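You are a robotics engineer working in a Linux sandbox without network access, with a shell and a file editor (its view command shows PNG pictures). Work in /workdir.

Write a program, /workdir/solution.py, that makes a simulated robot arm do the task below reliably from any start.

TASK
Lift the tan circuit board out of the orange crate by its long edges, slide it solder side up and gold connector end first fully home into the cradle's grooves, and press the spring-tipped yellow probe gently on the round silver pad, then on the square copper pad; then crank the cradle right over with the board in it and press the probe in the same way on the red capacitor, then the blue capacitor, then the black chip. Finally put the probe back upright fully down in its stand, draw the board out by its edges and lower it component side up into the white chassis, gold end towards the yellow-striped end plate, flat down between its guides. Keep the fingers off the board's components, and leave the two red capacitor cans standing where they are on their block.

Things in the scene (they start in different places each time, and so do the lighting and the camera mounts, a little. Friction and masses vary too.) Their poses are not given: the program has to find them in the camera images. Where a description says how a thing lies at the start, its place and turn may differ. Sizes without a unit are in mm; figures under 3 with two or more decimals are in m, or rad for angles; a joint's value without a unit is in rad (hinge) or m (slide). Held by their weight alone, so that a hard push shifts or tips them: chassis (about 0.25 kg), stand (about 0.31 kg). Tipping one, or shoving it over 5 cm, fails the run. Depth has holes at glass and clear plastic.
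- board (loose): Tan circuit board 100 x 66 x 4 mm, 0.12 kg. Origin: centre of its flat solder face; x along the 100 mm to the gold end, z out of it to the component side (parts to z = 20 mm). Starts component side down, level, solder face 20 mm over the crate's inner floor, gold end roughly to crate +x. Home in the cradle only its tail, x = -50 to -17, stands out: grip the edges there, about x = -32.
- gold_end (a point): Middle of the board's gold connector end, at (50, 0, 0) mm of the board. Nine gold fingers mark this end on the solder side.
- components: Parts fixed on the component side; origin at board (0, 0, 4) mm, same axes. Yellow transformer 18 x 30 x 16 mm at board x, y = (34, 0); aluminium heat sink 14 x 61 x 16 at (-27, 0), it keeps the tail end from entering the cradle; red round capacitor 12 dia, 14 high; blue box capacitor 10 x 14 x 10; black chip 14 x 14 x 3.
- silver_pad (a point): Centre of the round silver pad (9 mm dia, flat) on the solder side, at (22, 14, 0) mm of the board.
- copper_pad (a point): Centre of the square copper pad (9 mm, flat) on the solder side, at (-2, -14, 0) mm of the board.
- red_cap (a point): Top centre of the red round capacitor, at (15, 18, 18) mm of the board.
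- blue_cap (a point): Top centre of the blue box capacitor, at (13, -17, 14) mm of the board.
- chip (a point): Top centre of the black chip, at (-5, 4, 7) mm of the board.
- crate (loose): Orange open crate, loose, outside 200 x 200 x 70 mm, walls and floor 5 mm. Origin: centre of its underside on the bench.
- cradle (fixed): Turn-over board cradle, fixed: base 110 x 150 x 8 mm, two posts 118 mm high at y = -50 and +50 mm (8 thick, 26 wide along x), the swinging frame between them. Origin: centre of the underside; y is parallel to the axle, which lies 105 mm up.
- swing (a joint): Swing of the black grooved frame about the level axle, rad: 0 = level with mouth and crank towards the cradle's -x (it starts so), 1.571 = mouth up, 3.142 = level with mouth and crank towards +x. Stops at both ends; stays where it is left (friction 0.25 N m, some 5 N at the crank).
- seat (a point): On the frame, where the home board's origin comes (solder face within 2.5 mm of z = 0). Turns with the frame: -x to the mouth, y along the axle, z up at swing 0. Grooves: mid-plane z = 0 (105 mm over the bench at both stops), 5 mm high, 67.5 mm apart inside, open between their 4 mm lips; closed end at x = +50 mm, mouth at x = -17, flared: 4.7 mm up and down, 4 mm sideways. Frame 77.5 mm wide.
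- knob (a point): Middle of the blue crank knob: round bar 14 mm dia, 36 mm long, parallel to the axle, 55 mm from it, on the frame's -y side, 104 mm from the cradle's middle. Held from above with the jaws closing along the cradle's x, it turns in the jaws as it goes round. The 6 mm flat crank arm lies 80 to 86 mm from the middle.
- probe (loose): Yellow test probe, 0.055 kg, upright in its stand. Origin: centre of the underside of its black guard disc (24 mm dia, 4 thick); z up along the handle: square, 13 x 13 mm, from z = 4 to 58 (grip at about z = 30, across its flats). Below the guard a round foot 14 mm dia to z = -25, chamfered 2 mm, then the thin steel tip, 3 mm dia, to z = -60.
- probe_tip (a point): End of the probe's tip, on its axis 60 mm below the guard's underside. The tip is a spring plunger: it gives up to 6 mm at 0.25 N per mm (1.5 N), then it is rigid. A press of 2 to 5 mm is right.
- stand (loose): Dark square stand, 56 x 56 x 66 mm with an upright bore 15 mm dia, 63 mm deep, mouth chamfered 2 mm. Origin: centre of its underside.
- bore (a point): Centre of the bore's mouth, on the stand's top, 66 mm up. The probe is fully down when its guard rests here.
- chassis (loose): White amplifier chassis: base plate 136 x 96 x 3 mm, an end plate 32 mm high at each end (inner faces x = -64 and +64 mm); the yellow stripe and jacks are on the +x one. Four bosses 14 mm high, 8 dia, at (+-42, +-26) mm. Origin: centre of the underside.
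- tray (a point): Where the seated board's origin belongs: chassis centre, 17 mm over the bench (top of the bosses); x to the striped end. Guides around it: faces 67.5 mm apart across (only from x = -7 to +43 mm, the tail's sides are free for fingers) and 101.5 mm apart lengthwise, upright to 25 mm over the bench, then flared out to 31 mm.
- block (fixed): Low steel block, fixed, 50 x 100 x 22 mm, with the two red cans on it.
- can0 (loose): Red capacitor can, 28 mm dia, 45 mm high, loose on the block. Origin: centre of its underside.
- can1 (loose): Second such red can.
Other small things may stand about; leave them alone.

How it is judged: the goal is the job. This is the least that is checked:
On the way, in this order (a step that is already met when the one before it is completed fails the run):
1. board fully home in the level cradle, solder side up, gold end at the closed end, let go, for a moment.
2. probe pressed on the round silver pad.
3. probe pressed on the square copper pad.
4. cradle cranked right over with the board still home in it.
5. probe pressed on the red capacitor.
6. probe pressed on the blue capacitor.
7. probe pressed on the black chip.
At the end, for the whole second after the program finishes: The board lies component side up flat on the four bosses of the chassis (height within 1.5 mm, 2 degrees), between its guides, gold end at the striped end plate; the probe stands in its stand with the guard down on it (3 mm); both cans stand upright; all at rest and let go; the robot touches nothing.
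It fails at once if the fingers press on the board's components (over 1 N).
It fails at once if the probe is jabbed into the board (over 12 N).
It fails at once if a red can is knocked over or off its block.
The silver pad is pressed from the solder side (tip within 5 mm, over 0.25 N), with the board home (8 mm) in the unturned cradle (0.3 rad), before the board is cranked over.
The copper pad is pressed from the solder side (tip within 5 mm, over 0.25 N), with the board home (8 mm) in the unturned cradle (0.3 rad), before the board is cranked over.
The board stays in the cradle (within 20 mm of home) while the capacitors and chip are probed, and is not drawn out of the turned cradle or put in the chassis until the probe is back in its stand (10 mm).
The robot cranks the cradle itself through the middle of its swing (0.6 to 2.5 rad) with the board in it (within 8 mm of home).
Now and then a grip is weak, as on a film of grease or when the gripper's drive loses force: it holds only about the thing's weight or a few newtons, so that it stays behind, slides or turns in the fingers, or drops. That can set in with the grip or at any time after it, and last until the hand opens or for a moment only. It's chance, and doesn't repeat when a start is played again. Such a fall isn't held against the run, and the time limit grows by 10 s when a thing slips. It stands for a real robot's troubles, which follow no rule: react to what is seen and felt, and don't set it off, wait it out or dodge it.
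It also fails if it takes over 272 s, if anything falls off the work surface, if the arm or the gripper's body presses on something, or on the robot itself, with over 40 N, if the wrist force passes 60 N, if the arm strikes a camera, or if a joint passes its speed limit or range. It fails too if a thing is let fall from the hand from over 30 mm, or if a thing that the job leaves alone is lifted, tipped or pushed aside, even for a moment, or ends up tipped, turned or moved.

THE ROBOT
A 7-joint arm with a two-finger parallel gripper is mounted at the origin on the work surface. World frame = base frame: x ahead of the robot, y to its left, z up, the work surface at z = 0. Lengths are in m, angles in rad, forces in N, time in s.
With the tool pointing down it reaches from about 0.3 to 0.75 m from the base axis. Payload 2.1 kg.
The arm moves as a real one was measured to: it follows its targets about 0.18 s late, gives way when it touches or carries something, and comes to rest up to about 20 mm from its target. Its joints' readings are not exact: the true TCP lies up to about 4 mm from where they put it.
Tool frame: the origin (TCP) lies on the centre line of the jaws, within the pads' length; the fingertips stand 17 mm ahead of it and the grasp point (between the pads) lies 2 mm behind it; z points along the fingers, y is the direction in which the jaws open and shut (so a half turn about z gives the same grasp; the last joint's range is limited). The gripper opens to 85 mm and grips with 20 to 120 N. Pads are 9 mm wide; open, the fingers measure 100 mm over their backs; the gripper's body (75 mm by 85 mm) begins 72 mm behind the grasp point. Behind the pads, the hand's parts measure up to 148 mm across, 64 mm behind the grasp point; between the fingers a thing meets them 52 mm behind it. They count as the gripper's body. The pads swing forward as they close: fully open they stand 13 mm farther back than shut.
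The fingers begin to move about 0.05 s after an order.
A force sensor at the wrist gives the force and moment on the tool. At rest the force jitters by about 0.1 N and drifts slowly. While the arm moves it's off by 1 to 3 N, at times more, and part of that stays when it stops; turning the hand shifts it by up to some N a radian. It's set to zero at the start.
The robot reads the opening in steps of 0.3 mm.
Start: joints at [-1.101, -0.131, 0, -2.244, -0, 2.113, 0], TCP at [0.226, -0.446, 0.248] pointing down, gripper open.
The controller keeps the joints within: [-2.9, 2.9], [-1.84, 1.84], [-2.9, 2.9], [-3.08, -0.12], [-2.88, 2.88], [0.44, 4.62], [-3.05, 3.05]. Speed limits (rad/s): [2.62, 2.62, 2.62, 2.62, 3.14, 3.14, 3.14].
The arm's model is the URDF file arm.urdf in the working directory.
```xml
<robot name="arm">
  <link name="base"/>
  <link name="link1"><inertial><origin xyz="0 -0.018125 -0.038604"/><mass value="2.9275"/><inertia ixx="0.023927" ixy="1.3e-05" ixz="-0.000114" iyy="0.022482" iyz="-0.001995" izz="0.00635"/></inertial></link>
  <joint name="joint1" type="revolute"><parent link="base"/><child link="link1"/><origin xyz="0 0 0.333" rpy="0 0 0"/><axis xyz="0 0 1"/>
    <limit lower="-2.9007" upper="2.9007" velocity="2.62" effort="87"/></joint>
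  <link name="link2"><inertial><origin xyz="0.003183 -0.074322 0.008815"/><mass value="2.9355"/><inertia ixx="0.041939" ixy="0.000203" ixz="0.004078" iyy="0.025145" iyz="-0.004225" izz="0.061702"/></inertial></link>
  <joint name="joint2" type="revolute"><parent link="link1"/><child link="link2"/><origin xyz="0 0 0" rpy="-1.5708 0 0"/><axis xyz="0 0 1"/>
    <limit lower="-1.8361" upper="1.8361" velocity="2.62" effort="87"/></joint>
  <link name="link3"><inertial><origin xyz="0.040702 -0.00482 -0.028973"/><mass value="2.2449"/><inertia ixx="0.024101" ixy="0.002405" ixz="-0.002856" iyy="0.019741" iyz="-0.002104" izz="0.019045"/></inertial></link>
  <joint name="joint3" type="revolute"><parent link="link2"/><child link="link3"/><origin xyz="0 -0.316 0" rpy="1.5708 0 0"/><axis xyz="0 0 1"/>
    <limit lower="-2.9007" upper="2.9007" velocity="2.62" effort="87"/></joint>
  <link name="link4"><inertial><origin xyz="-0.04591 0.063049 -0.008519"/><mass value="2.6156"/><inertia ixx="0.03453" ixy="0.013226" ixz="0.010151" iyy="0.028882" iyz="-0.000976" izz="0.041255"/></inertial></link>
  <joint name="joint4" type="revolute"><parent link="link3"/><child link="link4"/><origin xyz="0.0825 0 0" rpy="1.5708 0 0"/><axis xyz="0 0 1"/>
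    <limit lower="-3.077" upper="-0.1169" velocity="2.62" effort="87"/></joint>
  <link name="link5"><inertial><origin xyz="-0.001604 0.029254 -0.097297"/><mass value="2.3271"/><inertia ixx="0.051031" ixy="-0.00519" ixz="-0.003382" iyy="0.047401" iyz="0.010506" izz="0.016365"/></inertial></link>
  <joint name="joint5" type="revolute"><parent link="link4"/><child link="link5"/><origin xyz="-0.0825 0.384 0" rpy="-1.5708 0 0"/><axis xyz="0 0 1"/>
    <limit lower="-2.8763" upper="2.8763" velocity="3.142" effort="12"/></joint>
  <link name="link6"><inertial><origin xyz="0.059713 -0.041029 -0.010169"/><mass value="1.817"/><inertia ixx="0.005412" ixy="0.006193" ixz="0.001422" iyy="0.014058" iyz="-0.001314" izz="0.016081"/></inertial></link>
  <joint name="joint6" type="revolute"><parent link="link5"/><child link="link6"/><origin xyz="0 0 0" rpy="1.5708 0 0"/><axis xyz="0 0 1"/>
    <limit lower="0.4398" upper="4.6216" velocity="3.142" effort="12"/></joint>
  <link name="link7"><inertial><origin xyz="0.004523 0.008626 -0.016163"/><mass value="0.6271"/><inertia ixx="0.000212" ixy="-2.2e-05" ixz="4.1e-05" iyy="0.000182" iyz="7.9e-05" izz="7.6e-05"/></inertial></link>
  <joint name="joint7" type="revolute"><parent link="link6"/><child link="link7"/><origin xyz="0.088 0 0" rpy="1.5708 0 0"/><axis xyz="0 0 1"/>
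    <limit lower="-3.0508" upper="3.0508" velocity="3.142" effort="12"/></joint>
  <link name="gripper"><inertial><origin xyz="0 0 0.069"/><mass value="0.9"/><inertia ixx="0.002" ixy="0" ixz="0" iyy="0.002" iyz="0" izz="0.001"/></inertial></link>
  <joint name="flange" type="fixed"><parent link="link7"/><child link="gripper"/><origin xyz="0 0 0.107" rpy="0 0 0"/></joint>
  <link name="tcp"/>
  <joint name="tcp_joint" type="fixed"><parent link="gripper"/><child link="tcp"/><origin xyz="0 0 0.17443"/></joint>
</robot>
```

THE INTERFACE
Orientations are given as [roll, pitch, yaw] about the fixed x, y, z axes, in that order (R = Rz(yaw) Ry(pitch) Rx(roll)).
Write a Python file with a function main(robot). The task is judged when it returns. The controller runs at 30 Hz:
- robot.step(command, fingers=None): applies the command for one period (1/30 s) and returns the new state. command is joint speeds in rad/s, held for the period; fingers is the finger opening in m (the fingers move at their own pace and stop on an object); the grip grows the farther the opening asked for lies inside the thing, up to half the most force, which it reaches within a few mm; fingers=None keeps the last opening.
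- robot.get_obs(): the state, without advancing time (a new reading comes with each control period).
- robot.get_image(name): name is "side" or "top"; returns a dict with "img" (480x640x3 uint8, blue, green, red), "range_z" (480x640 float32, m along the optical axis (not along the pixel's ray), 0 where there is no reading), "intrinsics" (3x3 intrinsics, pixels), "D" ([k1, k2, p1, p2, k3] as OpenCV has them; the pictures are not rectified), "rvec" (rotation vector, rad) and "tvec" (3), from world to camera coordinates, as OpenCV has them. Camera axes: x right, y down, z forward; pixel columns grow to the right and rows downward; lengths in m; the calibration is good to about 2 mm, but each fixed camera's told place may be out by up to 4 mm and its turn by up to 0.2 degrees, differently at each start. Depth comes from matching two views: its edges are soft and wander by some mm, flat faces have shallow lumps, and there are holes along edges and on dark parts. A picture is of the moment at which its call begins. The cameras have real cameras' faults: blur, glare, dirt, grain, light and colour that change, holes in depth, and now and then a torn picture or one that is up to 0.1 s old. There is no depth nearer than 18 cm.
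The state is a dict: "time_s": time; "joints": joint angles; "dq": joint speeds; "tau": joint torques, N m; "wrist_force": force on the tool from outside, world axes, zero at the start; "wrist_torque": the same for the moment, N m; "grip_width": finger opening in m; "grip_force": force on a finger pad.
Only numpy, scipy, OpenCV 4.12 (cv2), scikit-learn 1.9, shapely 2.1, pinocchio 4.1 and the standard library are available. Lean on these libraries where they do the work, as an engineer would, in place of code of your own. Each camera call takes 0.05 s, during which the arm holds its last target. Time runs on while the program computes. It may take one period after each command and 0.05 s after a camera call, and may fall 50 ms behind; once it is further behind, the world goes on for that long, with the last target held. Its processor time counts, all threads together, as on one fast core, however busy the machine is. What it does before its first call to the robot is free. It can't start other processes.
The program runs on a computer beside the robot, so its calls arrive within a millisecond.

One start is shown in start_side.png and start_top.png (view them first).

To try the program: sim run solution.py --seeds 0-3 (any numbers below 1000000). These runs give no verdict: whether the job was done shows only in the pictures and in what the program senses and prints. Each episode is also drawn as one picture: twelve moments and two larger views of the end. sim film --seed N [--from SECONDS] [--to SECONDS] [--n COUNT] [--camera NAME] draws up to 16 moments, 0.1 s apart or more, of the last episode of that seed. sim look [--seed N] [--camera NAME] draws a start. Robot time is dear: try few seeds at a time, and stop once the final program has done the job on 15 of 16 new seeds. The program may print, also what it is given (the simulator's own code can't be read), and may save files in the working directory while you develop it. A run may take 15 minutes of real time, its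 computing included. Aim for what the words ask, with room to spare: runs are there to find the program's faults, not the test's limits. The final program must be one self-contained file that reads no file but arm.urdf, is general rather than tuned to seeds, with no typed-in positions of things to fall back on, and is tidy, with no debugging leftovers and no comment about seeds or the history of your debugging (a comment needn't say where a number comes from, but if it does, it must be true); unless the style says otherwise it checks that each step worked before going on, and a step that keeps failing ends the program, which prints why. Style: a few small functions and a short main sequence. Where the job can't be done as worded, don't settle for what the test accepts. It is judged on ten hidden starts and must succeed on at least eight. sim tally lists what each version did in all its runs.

```bash
cd /workdir; ls -la; sim --help; nproc; python3 --version
```

View /workdir/start_side.png

View /workdir/start_top.png

```text
total 1052
drwxr-xr-x  3 agent agent   4096 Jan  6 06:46 .
drwxr-xr-x 23 root  root    4096 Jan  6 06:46 ..
-rw-r--r--  1 agent agent   3549 Jan  1  1970 arm.urdf
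drwxr-xr-x  2 agent agent   4096 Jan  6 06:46 pics
-rw-r--r--  1 agent agent 631128 Jan  1  1970 start_side.png
-rw-r--r--  1 agent agent 422798 Jan  1  1970 start_top.png
usage: sim [-h] {run,look,film,tally} ...

positional arguments:
  {run,look,film,tally}

options:
  -h, --help            show this help message and exit
4
Python 3.13.15
```

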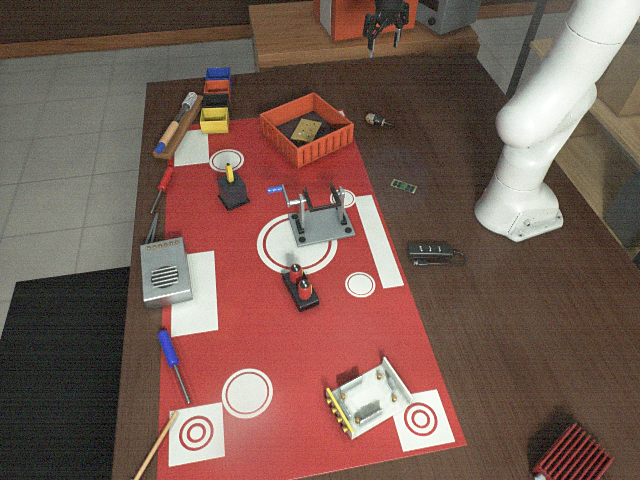

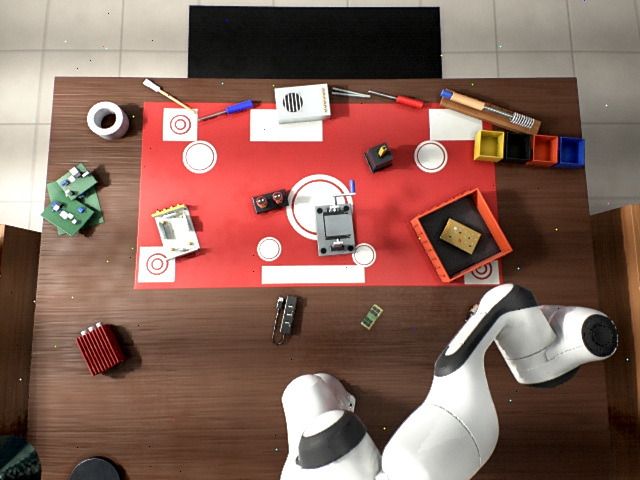

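```bash
cd /workdir; for c in run look film tally; do sim $c --help; done; ls pics; cat arm.urdf | head -5; python3 -c "import cv2,pinocchio,scipy;print(cv2.__version__)"; python3 -c "import matplotlib; print('mpl')"; python3 -c "import mujoco"
```

```text
usage: sim run [-h] [--seeds SEEDS] [--film] program

positional arguments:
  program

options:
  -h, --help     show this help message and exit
  --seeds SEEDS
  --film
usage: sim look [-h] [--seed SEED] [--camera CAMERA]

options:
  -h, --help       show this help message and exit
  --seed SEED
  --camera CAMERA
usage: sim film [-h] [--seed SEED] [--from START] [--to STOP] [--n N]
                [--camera CAMERA]

options:
  -h, --help       show this help message and exit
  --seed SEED
  --from START
  --to STOP
  --n N
  --camera CAMERA
usage: sim tally [-h] [program]

positional arguments:
  program

options:
  -h, --help  show this help message and exit
<robot name="arm">
  <link name="base"/>
  <link name="link1"><inertial><origin xyz="0 -0.018125 -0.038604"/><mass value="2.9275"/><inertia ixx="0.023927" ixy="1.3e-05" ixz="-0.000114" iyy="0.022482" iyz="-0.001995" izz="0.00635"/></inertial></link>
  <joint name="joint1" type="revolute"><parent link="base"/><child link="link1"/><origin xyz="0 0 0.333" rpy="0 0 0"/><axis xyz="0 0 1"/>
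    <limit lower="-2.9007" upper="2.9007" velocity="2.62" effort="87"/></joint>
4.12.0
Traceback (most recent call last):
  File "<string>", line 1, in <module>
    import matplotlib; print('mpl')
    ^^^^^^^^^^^^^^^^^
ModuleNotFoundError: No module named 'matplotlib'
```

```bash
cd /workdir; mkdir -p dev data; cat > dev/cap.py <<'E'
import numpy as np, pickle, time, os
def main(robot):
    out={'side':[],'top':[]}
    for i in range(8):
        for n in out:
            out[n].append(robot.get_image(n))
    out['obs']=robot.get_obs()
    print(out['obs'])
    k=len([f for f in os.listdir('data') if f.startswith('cap')])
    fn='data/cap_%d.pkl'%int(abs(out['top'][0]['tvec'][0])*1e7)
    pickle.dump(out,open(fn,'wb'))
    print(fn, os.getcwd())
    for n in ('side','top'):
        d=out[n][0]; print(n,d['intrinsics'],d['D'],d['rvec'],d['tvec'])
E
time sim run dev/cap.py --seeds 0-7; ls data pics
```

```text
seed 0: ran (2.1 s)
  peaks (forces smoothed over 0.04 s; joint_speed as a share of its limit): {'wrist_N': 0.06, 'joint_speed': 0.0}
  printed:
    {'time_s': 0.8, 'joints': array([-1.10099286e+00, -1.31766837e-01, -2.90722028e-06, -2.24666945e+00,
            4.47388777e-05,  2.11255980e+00,  1.10013713e-05]), 'dq': array([ 3.94928874e-05,  7.75279103e-04,  1.21912512e-03,  2.21381981e-04,
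           -2.25323352e-04,  9.13652933e-05,  7.60864566e-04]), 'tau': array([ -0.03664038, -26.55770122,  -0.05409801,  23.4787958 ,
             0.72665152,   2.52634574,   0.03832504]), 'wrist_force': array([-0.12821869,  0.00989255,  0.25194221]), 'wrist_torque': array([ 0.00172715, -0.01248021, -0.01676277]), 'grip_force': 0.0, 'grip_width': 0.085365}
    data/cap_25305.pkl /workdir
    side [[489.59   0.   316.41]
     [  0.   489.59 217.19]
     [  0.     0.     1.  ]] [0. 0. 0. 0. 0.] [ 0.15654786  2.86185844 -1.14415837] [0.51694566 0.02200661 1.25129596]
    top [[479.2   0.  321.4]
     [  0.  479.2 210.7]
     [  0.    0.    1. ]] [ 0.16 -0.22  0.    0.    0.  ] [ 2.13191711 -2.1442654   0.17505664] [0.00253059 0.52683752 1.33003503]
seed 1: ran (2.1 s)
  peaks (forces smoothed over 0.04 s; joint_speed as a share of its limit): {'wrist_N': 0.06, 'joint_speed': 0.0}
  printed:
    {'time_s': 0.8, 'joints': array([-1.10095478e+00, -1.31761467e-01,  4.95826257e-06, -2.24664433e+00,
           -4.60957361e-05,  2.11257689e+00,  1.65401336e-05]), 'dq': array([-1.11407401e-05, -1.04488934e-04, -3.48686193e-04,  1.29229687e-03,
            2.76926473e-05, -5.86232565e-04,  5.08247425e-04]), 'tau': array([ 8.24394850e-03, -2.65428144e+01, -1.03688932e-01,  2.35519567e+01,
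            6.81330044e-01,  2.48736224e+00,  9.67207022e-02]), 'wrist_force': array([0.08828303, 0.03932847, 0.01116485]), 'wrist_torque': array([-0.00404349,  0.00448929, -0.00299604]), 'grip_force': 0.0, 'grip_width': 0.085365}
    data/cap_232317.pkl /workdir
    side [[489.59   0.   316.41]
     [  0.   489.59 217.19]
     [  0.     0.     1.  ]] [0. 0. 0. 0. 0.] [ 0.22479311  2.8748955  -1.14028462] [ 0.51143132 -0.011509    1.2728651 ]
    top [[479.2   0.  321.4]
     [  0.  479.2 210.7]
     [  0.    0.    1. ]] [ 0.16 -0.22  0.    0.    0.  ] [ 2.11083878 -2.15407465  0.17838001] [0.02323173 0.52496897 1.35107615]
seed 2: ran (2.16 s, 0.06 s of it while the program computed)
  peaks (forces smoothed over 0.04 s; joint_speed as a share of its limit): {'wrist_N': 0.06, 'joint_speed': 0.0}
  printed:
    {'time_s': 0.8, 'joints': array([-1.10100099e+00, -1.31749748e-01, -2.12462250e-05, -2.24668022e+00,
           -4.48620444e-05,  2.11253475e+00,  2.30334632e-05]), 'dq': array([-0.00015272,  0.00034303,  0.00051944,  0.00022107,  0.00028195,
           -0.00051715,  0.00034529]), 'tau': array([-4.24410426e-02, -2.65946596e+01, -1.44965891e-01,  2.34837242e+01,
            6.54348059e-01,  2.53328744e+00,  1.19716758e-03]), 'wrist_force': array([-0.10620117, -0.05212506,  0.1008766 ]), 'wrist_torque': array([0.00352331, 0.01025302, 0.00432973]), 'grip_force': 0.0, 'grip_width': 0.085365}
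    data/cap_86700.pkl /workdir
    side [[489.59   0.   316.41]
     [  0.   489.59 217.19]
     [  0.     0.     1.  ]] [0. 0. 0. 0. 0.] [ 0.14340593  2.88239997 -1.13756913] [0.53259561 0.02388167 1.2793811 ]
    top [[479.2   0.  321.4]
     [  0.  479.2 210.7]
     [  0.    0.    1. ]] [ 0.16 -0.22  0.    0.    0.  ] [ 2.16406488 -2.12806448  0.20157929] [-0.00867002  0.52976093  1.35501156]
seed 3: ran (2.1 s)
  peaks (forces smoothed over 0.04 s; joint_speed as a share of its limit): {'wrist_N': 0.06, 'joint_speed': 0.0}
  printed:
    {'time_s': 0.8, 'joints': array([-1.10099646e+00, -1.31722903e-01,  5.62910714e-06, -2.24665604e+00,
           -2.67530402e-05,  2.11254543e+00,  6.03279773e-05]), 'dq': array([ 0.00064983, -0.00010918,  0.00031625,  0.00056468,  0.0008147 ,
           -0.00096155,  0.00030706]), 'tau': array([-1.77676264e-05, -2.65492004e+01, -1.66929316e-01,  2.35255230e+01,
            7.32451717e-01,  2.42976634e+00,  3.50108373e-02]), 'wrist_force': array([ 0.08831707, -0.12617121, -0.03470204]), 'wrist_torque': array([0.00372765, 0.00485076, 0.00395663]), 'grip_force': 0.0, 'grip_width': 0.085365}
    data/cap_151488.pkl /workdir
    side [[489.59   0.   316.41]
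     [  0.   489.59 217.19]
     [  0.     0.     1.  ]] [0. 0. 0. 0. 0.] [ 0.15803385  2.85220449 -1.18489458] [0.50275706 0.03868832 1.26034646]
    top [[479.2   0.  321.4]
     [  0.  479.2 210.7]
     [  0.    0.    1. ]] [ 0.16 -0.22  0.    0.    0.  ] [ 2.17007442 -2.12134914  0.14070752] [0.01514882 0.50839634 1.36721816]
seed 4: ran (2.17 s, 0.07 s of it while the program computed)
  peaks (forces smoothed over 0.04 s; joint_speed as a share of its limit): {'wrist_N': 0.06, 'joint_speed': 0.0}
  printed:
    {'time_s': 0.8, 'joints': array([-1.10100531e+00, -1.31751760e-01, -1.65830944e-05, -2.24666345e+00,
            3.02079717e-05,  2.11254206e+00, -3.98259360e-05]), 'dq': array([-1.34336241e-05,  1.40786957e-04,  8.24607468e-04,  5.95973571e-05,
           -9.89356376e-05, -1.45358758e-04,  1.19459610e-03]), 'tau': array([ 2.60282178e-03, -2.65890639e+01, -1.65370703e-01,  2.35611445e+01,
            6.76282320e-01,  2.50046279e+00,  5.64837488e-02]), 'wrist_force': array([ 0.10353011, -0.18354549,  0.15274195]), 'wrist_torque': array([ 0.00255264, -0.00259115, -0.00691074]), 'grip_force': 0.0, 'grip_width': 0.085365}
    data/cap_117399.pkl /workdir
    side [[489.59   0.   316.41]
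     [  0.   489.59 217.19]
     [  0.     0.     1.  ]] [0. 0. 0. 0. 0.] [ 0.246843    2.85085332 -1.12158675] [0.49091954 0.0084912  1.28309567]
    top [[479.2   0.  321.4]
     [  0.  479.2 210.7]
     [  0.    0.    1. ]] [ 0.16 -0.22  0.    0.    0.  ] [ 2.13984259 -2.11381985  0.16852347] [0.01173998 0.52901896 1.35421027]
seed 5: ran (2.1 s)
  peaks (forces smoothed over 0.04 s; joint_speed as a share of its limit): {'wrist_N': 0.06, 'joint_speed': 0.0}
  printed:
    {'time_s': 0.8, 'joints': array([-1.10098190e+00, -1.31726180e-01, -1.19618050e-05, -2.24664529e+00,
            8.25278477e-06,  2.11253230e+00,  2.19782046e-05]), 'dq': array([-0.00019618,  0.00054188, -0.00028032,  0.00029501,  0.00038791,
           -0.00065376,  0.00020938]), 'tau': array([ 1.81219198e-02, -2.65459965e+01, -1.17004354e-01,  2.35691684e+01,
            6.79819992e-01,  2.48796608e+00,  8.67376853e-02]), 'wrist_force': array([ 0.01728406, -0.04552948,  0.05285371]), 'wrist_torque': array([-0.00538855, -0.00210886, -0.00423669]), 'grip_force': 0.0, 'grip_width': 0.085365}
    data/cap_96658.pkl /workdir
    side [[489.59   0.   316.41]
     [  0.   489.59 217.19]
     [  0.     0.     1.  ]] [0. 0. 0. 0. 0.] [ 0.20966717  2.87367575 -1.16274338] [0.50922599 0.01590755 1.26724524]
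    top [[479.2   0.  321.4]
     [  0.  479.2 210.7]
     [  0.    0.    1. ]] [ 0.16 -0.22  0.    0.    0.  ] [ 2.13162113 -2.16088667  0.18564389] [0.00966585 0.51745214 1.34719332]
seed 6: ran (2.1 s)
  peaks (forces smoothed over 0.04 s; joint_speed as a share of its limit): {'wrist_N': 0.06, 'joint_speed': 0.0}
  printed:
    {'time_s': 0.8, 'joints': array([-1.10097224e+00, -1.31776054e-01, -1.31779286e-05, -2.24667766e+00,
            1.22673758e-05,  2.11253273e+00,  2.48595433e-05]), 'dq': array([-1.26361316e-04,  1.48858454e-04,  5.71650912e-04, -1.02495591e-04,
            1.22641143e-04, -1.24838364e-03,  6.51950434e-05]), 'tau': array([ -0.03091239, -26.53199572,  -0.14839179,  23.55056606,
             0.62157867,   2.47315938,   0.0545723 ]), 'wrist_force': array([-0.18107411, -0.12720435,  0.08464691]), 'wrist_torque': array([-0.00121523,  0.00705899,  0.00499756]), 'grip_force': 0.0, 'grip_width': 0.085365}
    data/cap_90196.pkl /workdir
    side [[489.59   0.   316.41]
     [  0.   489.59 217.19]
     [  0.     0.     1.  ]] [0. 0. 0. 0. 0.] [ 0.18098213  2.84423834 -1.15609093] [0.49887419 0.0395459  1.26636148]
    top [[479.2   0.  321.4]
     [  0.  479.2 210.7]
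     [  0.    0.    1. ]] [ 0.16 -0.22  0.    0.    0.  ] [ 2.15879221 -2.13292809  0.15976181] [-0.00901969  0.53123028  1.34916616]
seed 7: ran (2.1 s)
  peaks (forces smoothed over 0.04 s; joint_speed as a share of its limit): {'wrist_N': 0.06, 'joint_speed': 0.0}
  printed:
    {'time_s': 0.8, 'joints': array([-1.10102272e+00, -1.31733528e-01,  5.39021285e-05, -2.24666666e+00,
           -6.55037562e-06,  2.11250155e+00, -2.81057479e-05]), 'dq': array([-0.00068167,  0.00039619, -0.00087672,  0.00017192, -0.00066507,
           -0.00066967,  0.0006516 ]), 'tau': array([ -0.03768261, -26.50017698,  -0.08439913,  23.50359087,
             0.70252938,   2.49679899,   0.0919493 ]), 'wrist_force': array([ 0.01434032, -0.01319718, -0.12997875]), 'wrist_torque': array([ 0.00193155,  0.00062439, -0.00172113]), 'grip_force': 0.0, 'grip_width': 0.085365}
    data/cap_94292.pkl /workdir
    side [[489.59   0.   316.41]
     [  0.   489.59 217.19]
     [  0.     0.     1.  ]] [0. 0. 0. 0. 0.] [ 0.23343467  2.89108379 -1.10860603] [ 0.49784395 -0.02360607  1.26099661]
    top [[479.2   0.  321.4]
     [  0.  479.2 210.7]
     [  0.    0.    1. ]] [ 0.16 -0.22  0.    0.    0.  ] [ 2.15581935 -2.09671806  0.16962252] [0.00942925 0.52351191 1.33382361]
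8 run
data:
cap_117399.pkl
cap_151488.pkl
cap_232317.pkl
cap_25305.pkl
cap_86700.pkl
cap_90196.pkl
cap_94292.pkl
cap_96658.pkl

pics:

real	0m27.883s
user	0m0.020s
sys	0m0.012s
```

```bash
cd /workdir; i=0; for k in 25305 232317 86700 151488 117399 96658 90196 94292; do mv data/cap_$k.pkl data/s$i.pkl; i=$((i+1)); done
cat > dev/v1.py <<'E'
import numpy as np,pickle,cv2
T=[];S=[]
for i in range(8):
    d=pickle.load(open(f'data/s{i}.pkl','rb'))
    T.append(np.median([x['img'] for x in d['top']],0).astype(np.uint8)[70:330,100:560])
    S.append(np.median([x['img'] for x in d['side']],0).astype(np.uint8)[60:480,130:500])
    for n in ('top','side'):
        R=cv2.Rodrigues(d[n][0]['rvec'])[0]; print(n,-R.T@d[n][0]['tvec'])
cv2.imwrite('pics/t.png',cv2.resize(np.vstack([np.hstack(T[i:i+2]) for i in range(0,8,2)]),None,fx=1.6,fy=1.6,interpolation=cv2.INTER_CUBIC))
cv2.imwrite('pics/s.png',cv2.resize(np.vstack([np.hstack(S[i:i+4]) for i in range(0,8,4)]),None,fx=1.3,fy=1.3,interpolation=cv2.INTER_CUBIC))
E
python3 dev/v1.py
```

View /workdir/pics/t.png

View /workdir/pics/s.png

```text
top [0.30612491 0.00271004 1.39743964]
side [0.62329721 0.78115592 0.91364912]
top [0.29109244 0.01252762 1.42008703]
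side [0.62280811 0.79569273 0.92782711]
top [0.30076855 0.03043939 1.42316193]
side [0.61852825 0.79839188 0.94923002]
top [0.31403099 0.01351663 1.42449418]
side [0.6028883  0.80309303 0.9134013 ]
top [ 2.91738372e-01 -2.84908481e-04  1.42435002e+00]
side [0.63853372 0.76923821 0.9423141 ]
top [0.30000726 0.02502346 1.41143525]
side [0.60693355 0.79257779 0.93216242]
top [ 0.32805825 -0.00147359  1.4124135 ]
side [0.62426992 0.7798411  0.92533543]
top [0.28839154 0.00415754 1.40358544]
side [0.6053459  0.77578244 0.93286453]
```

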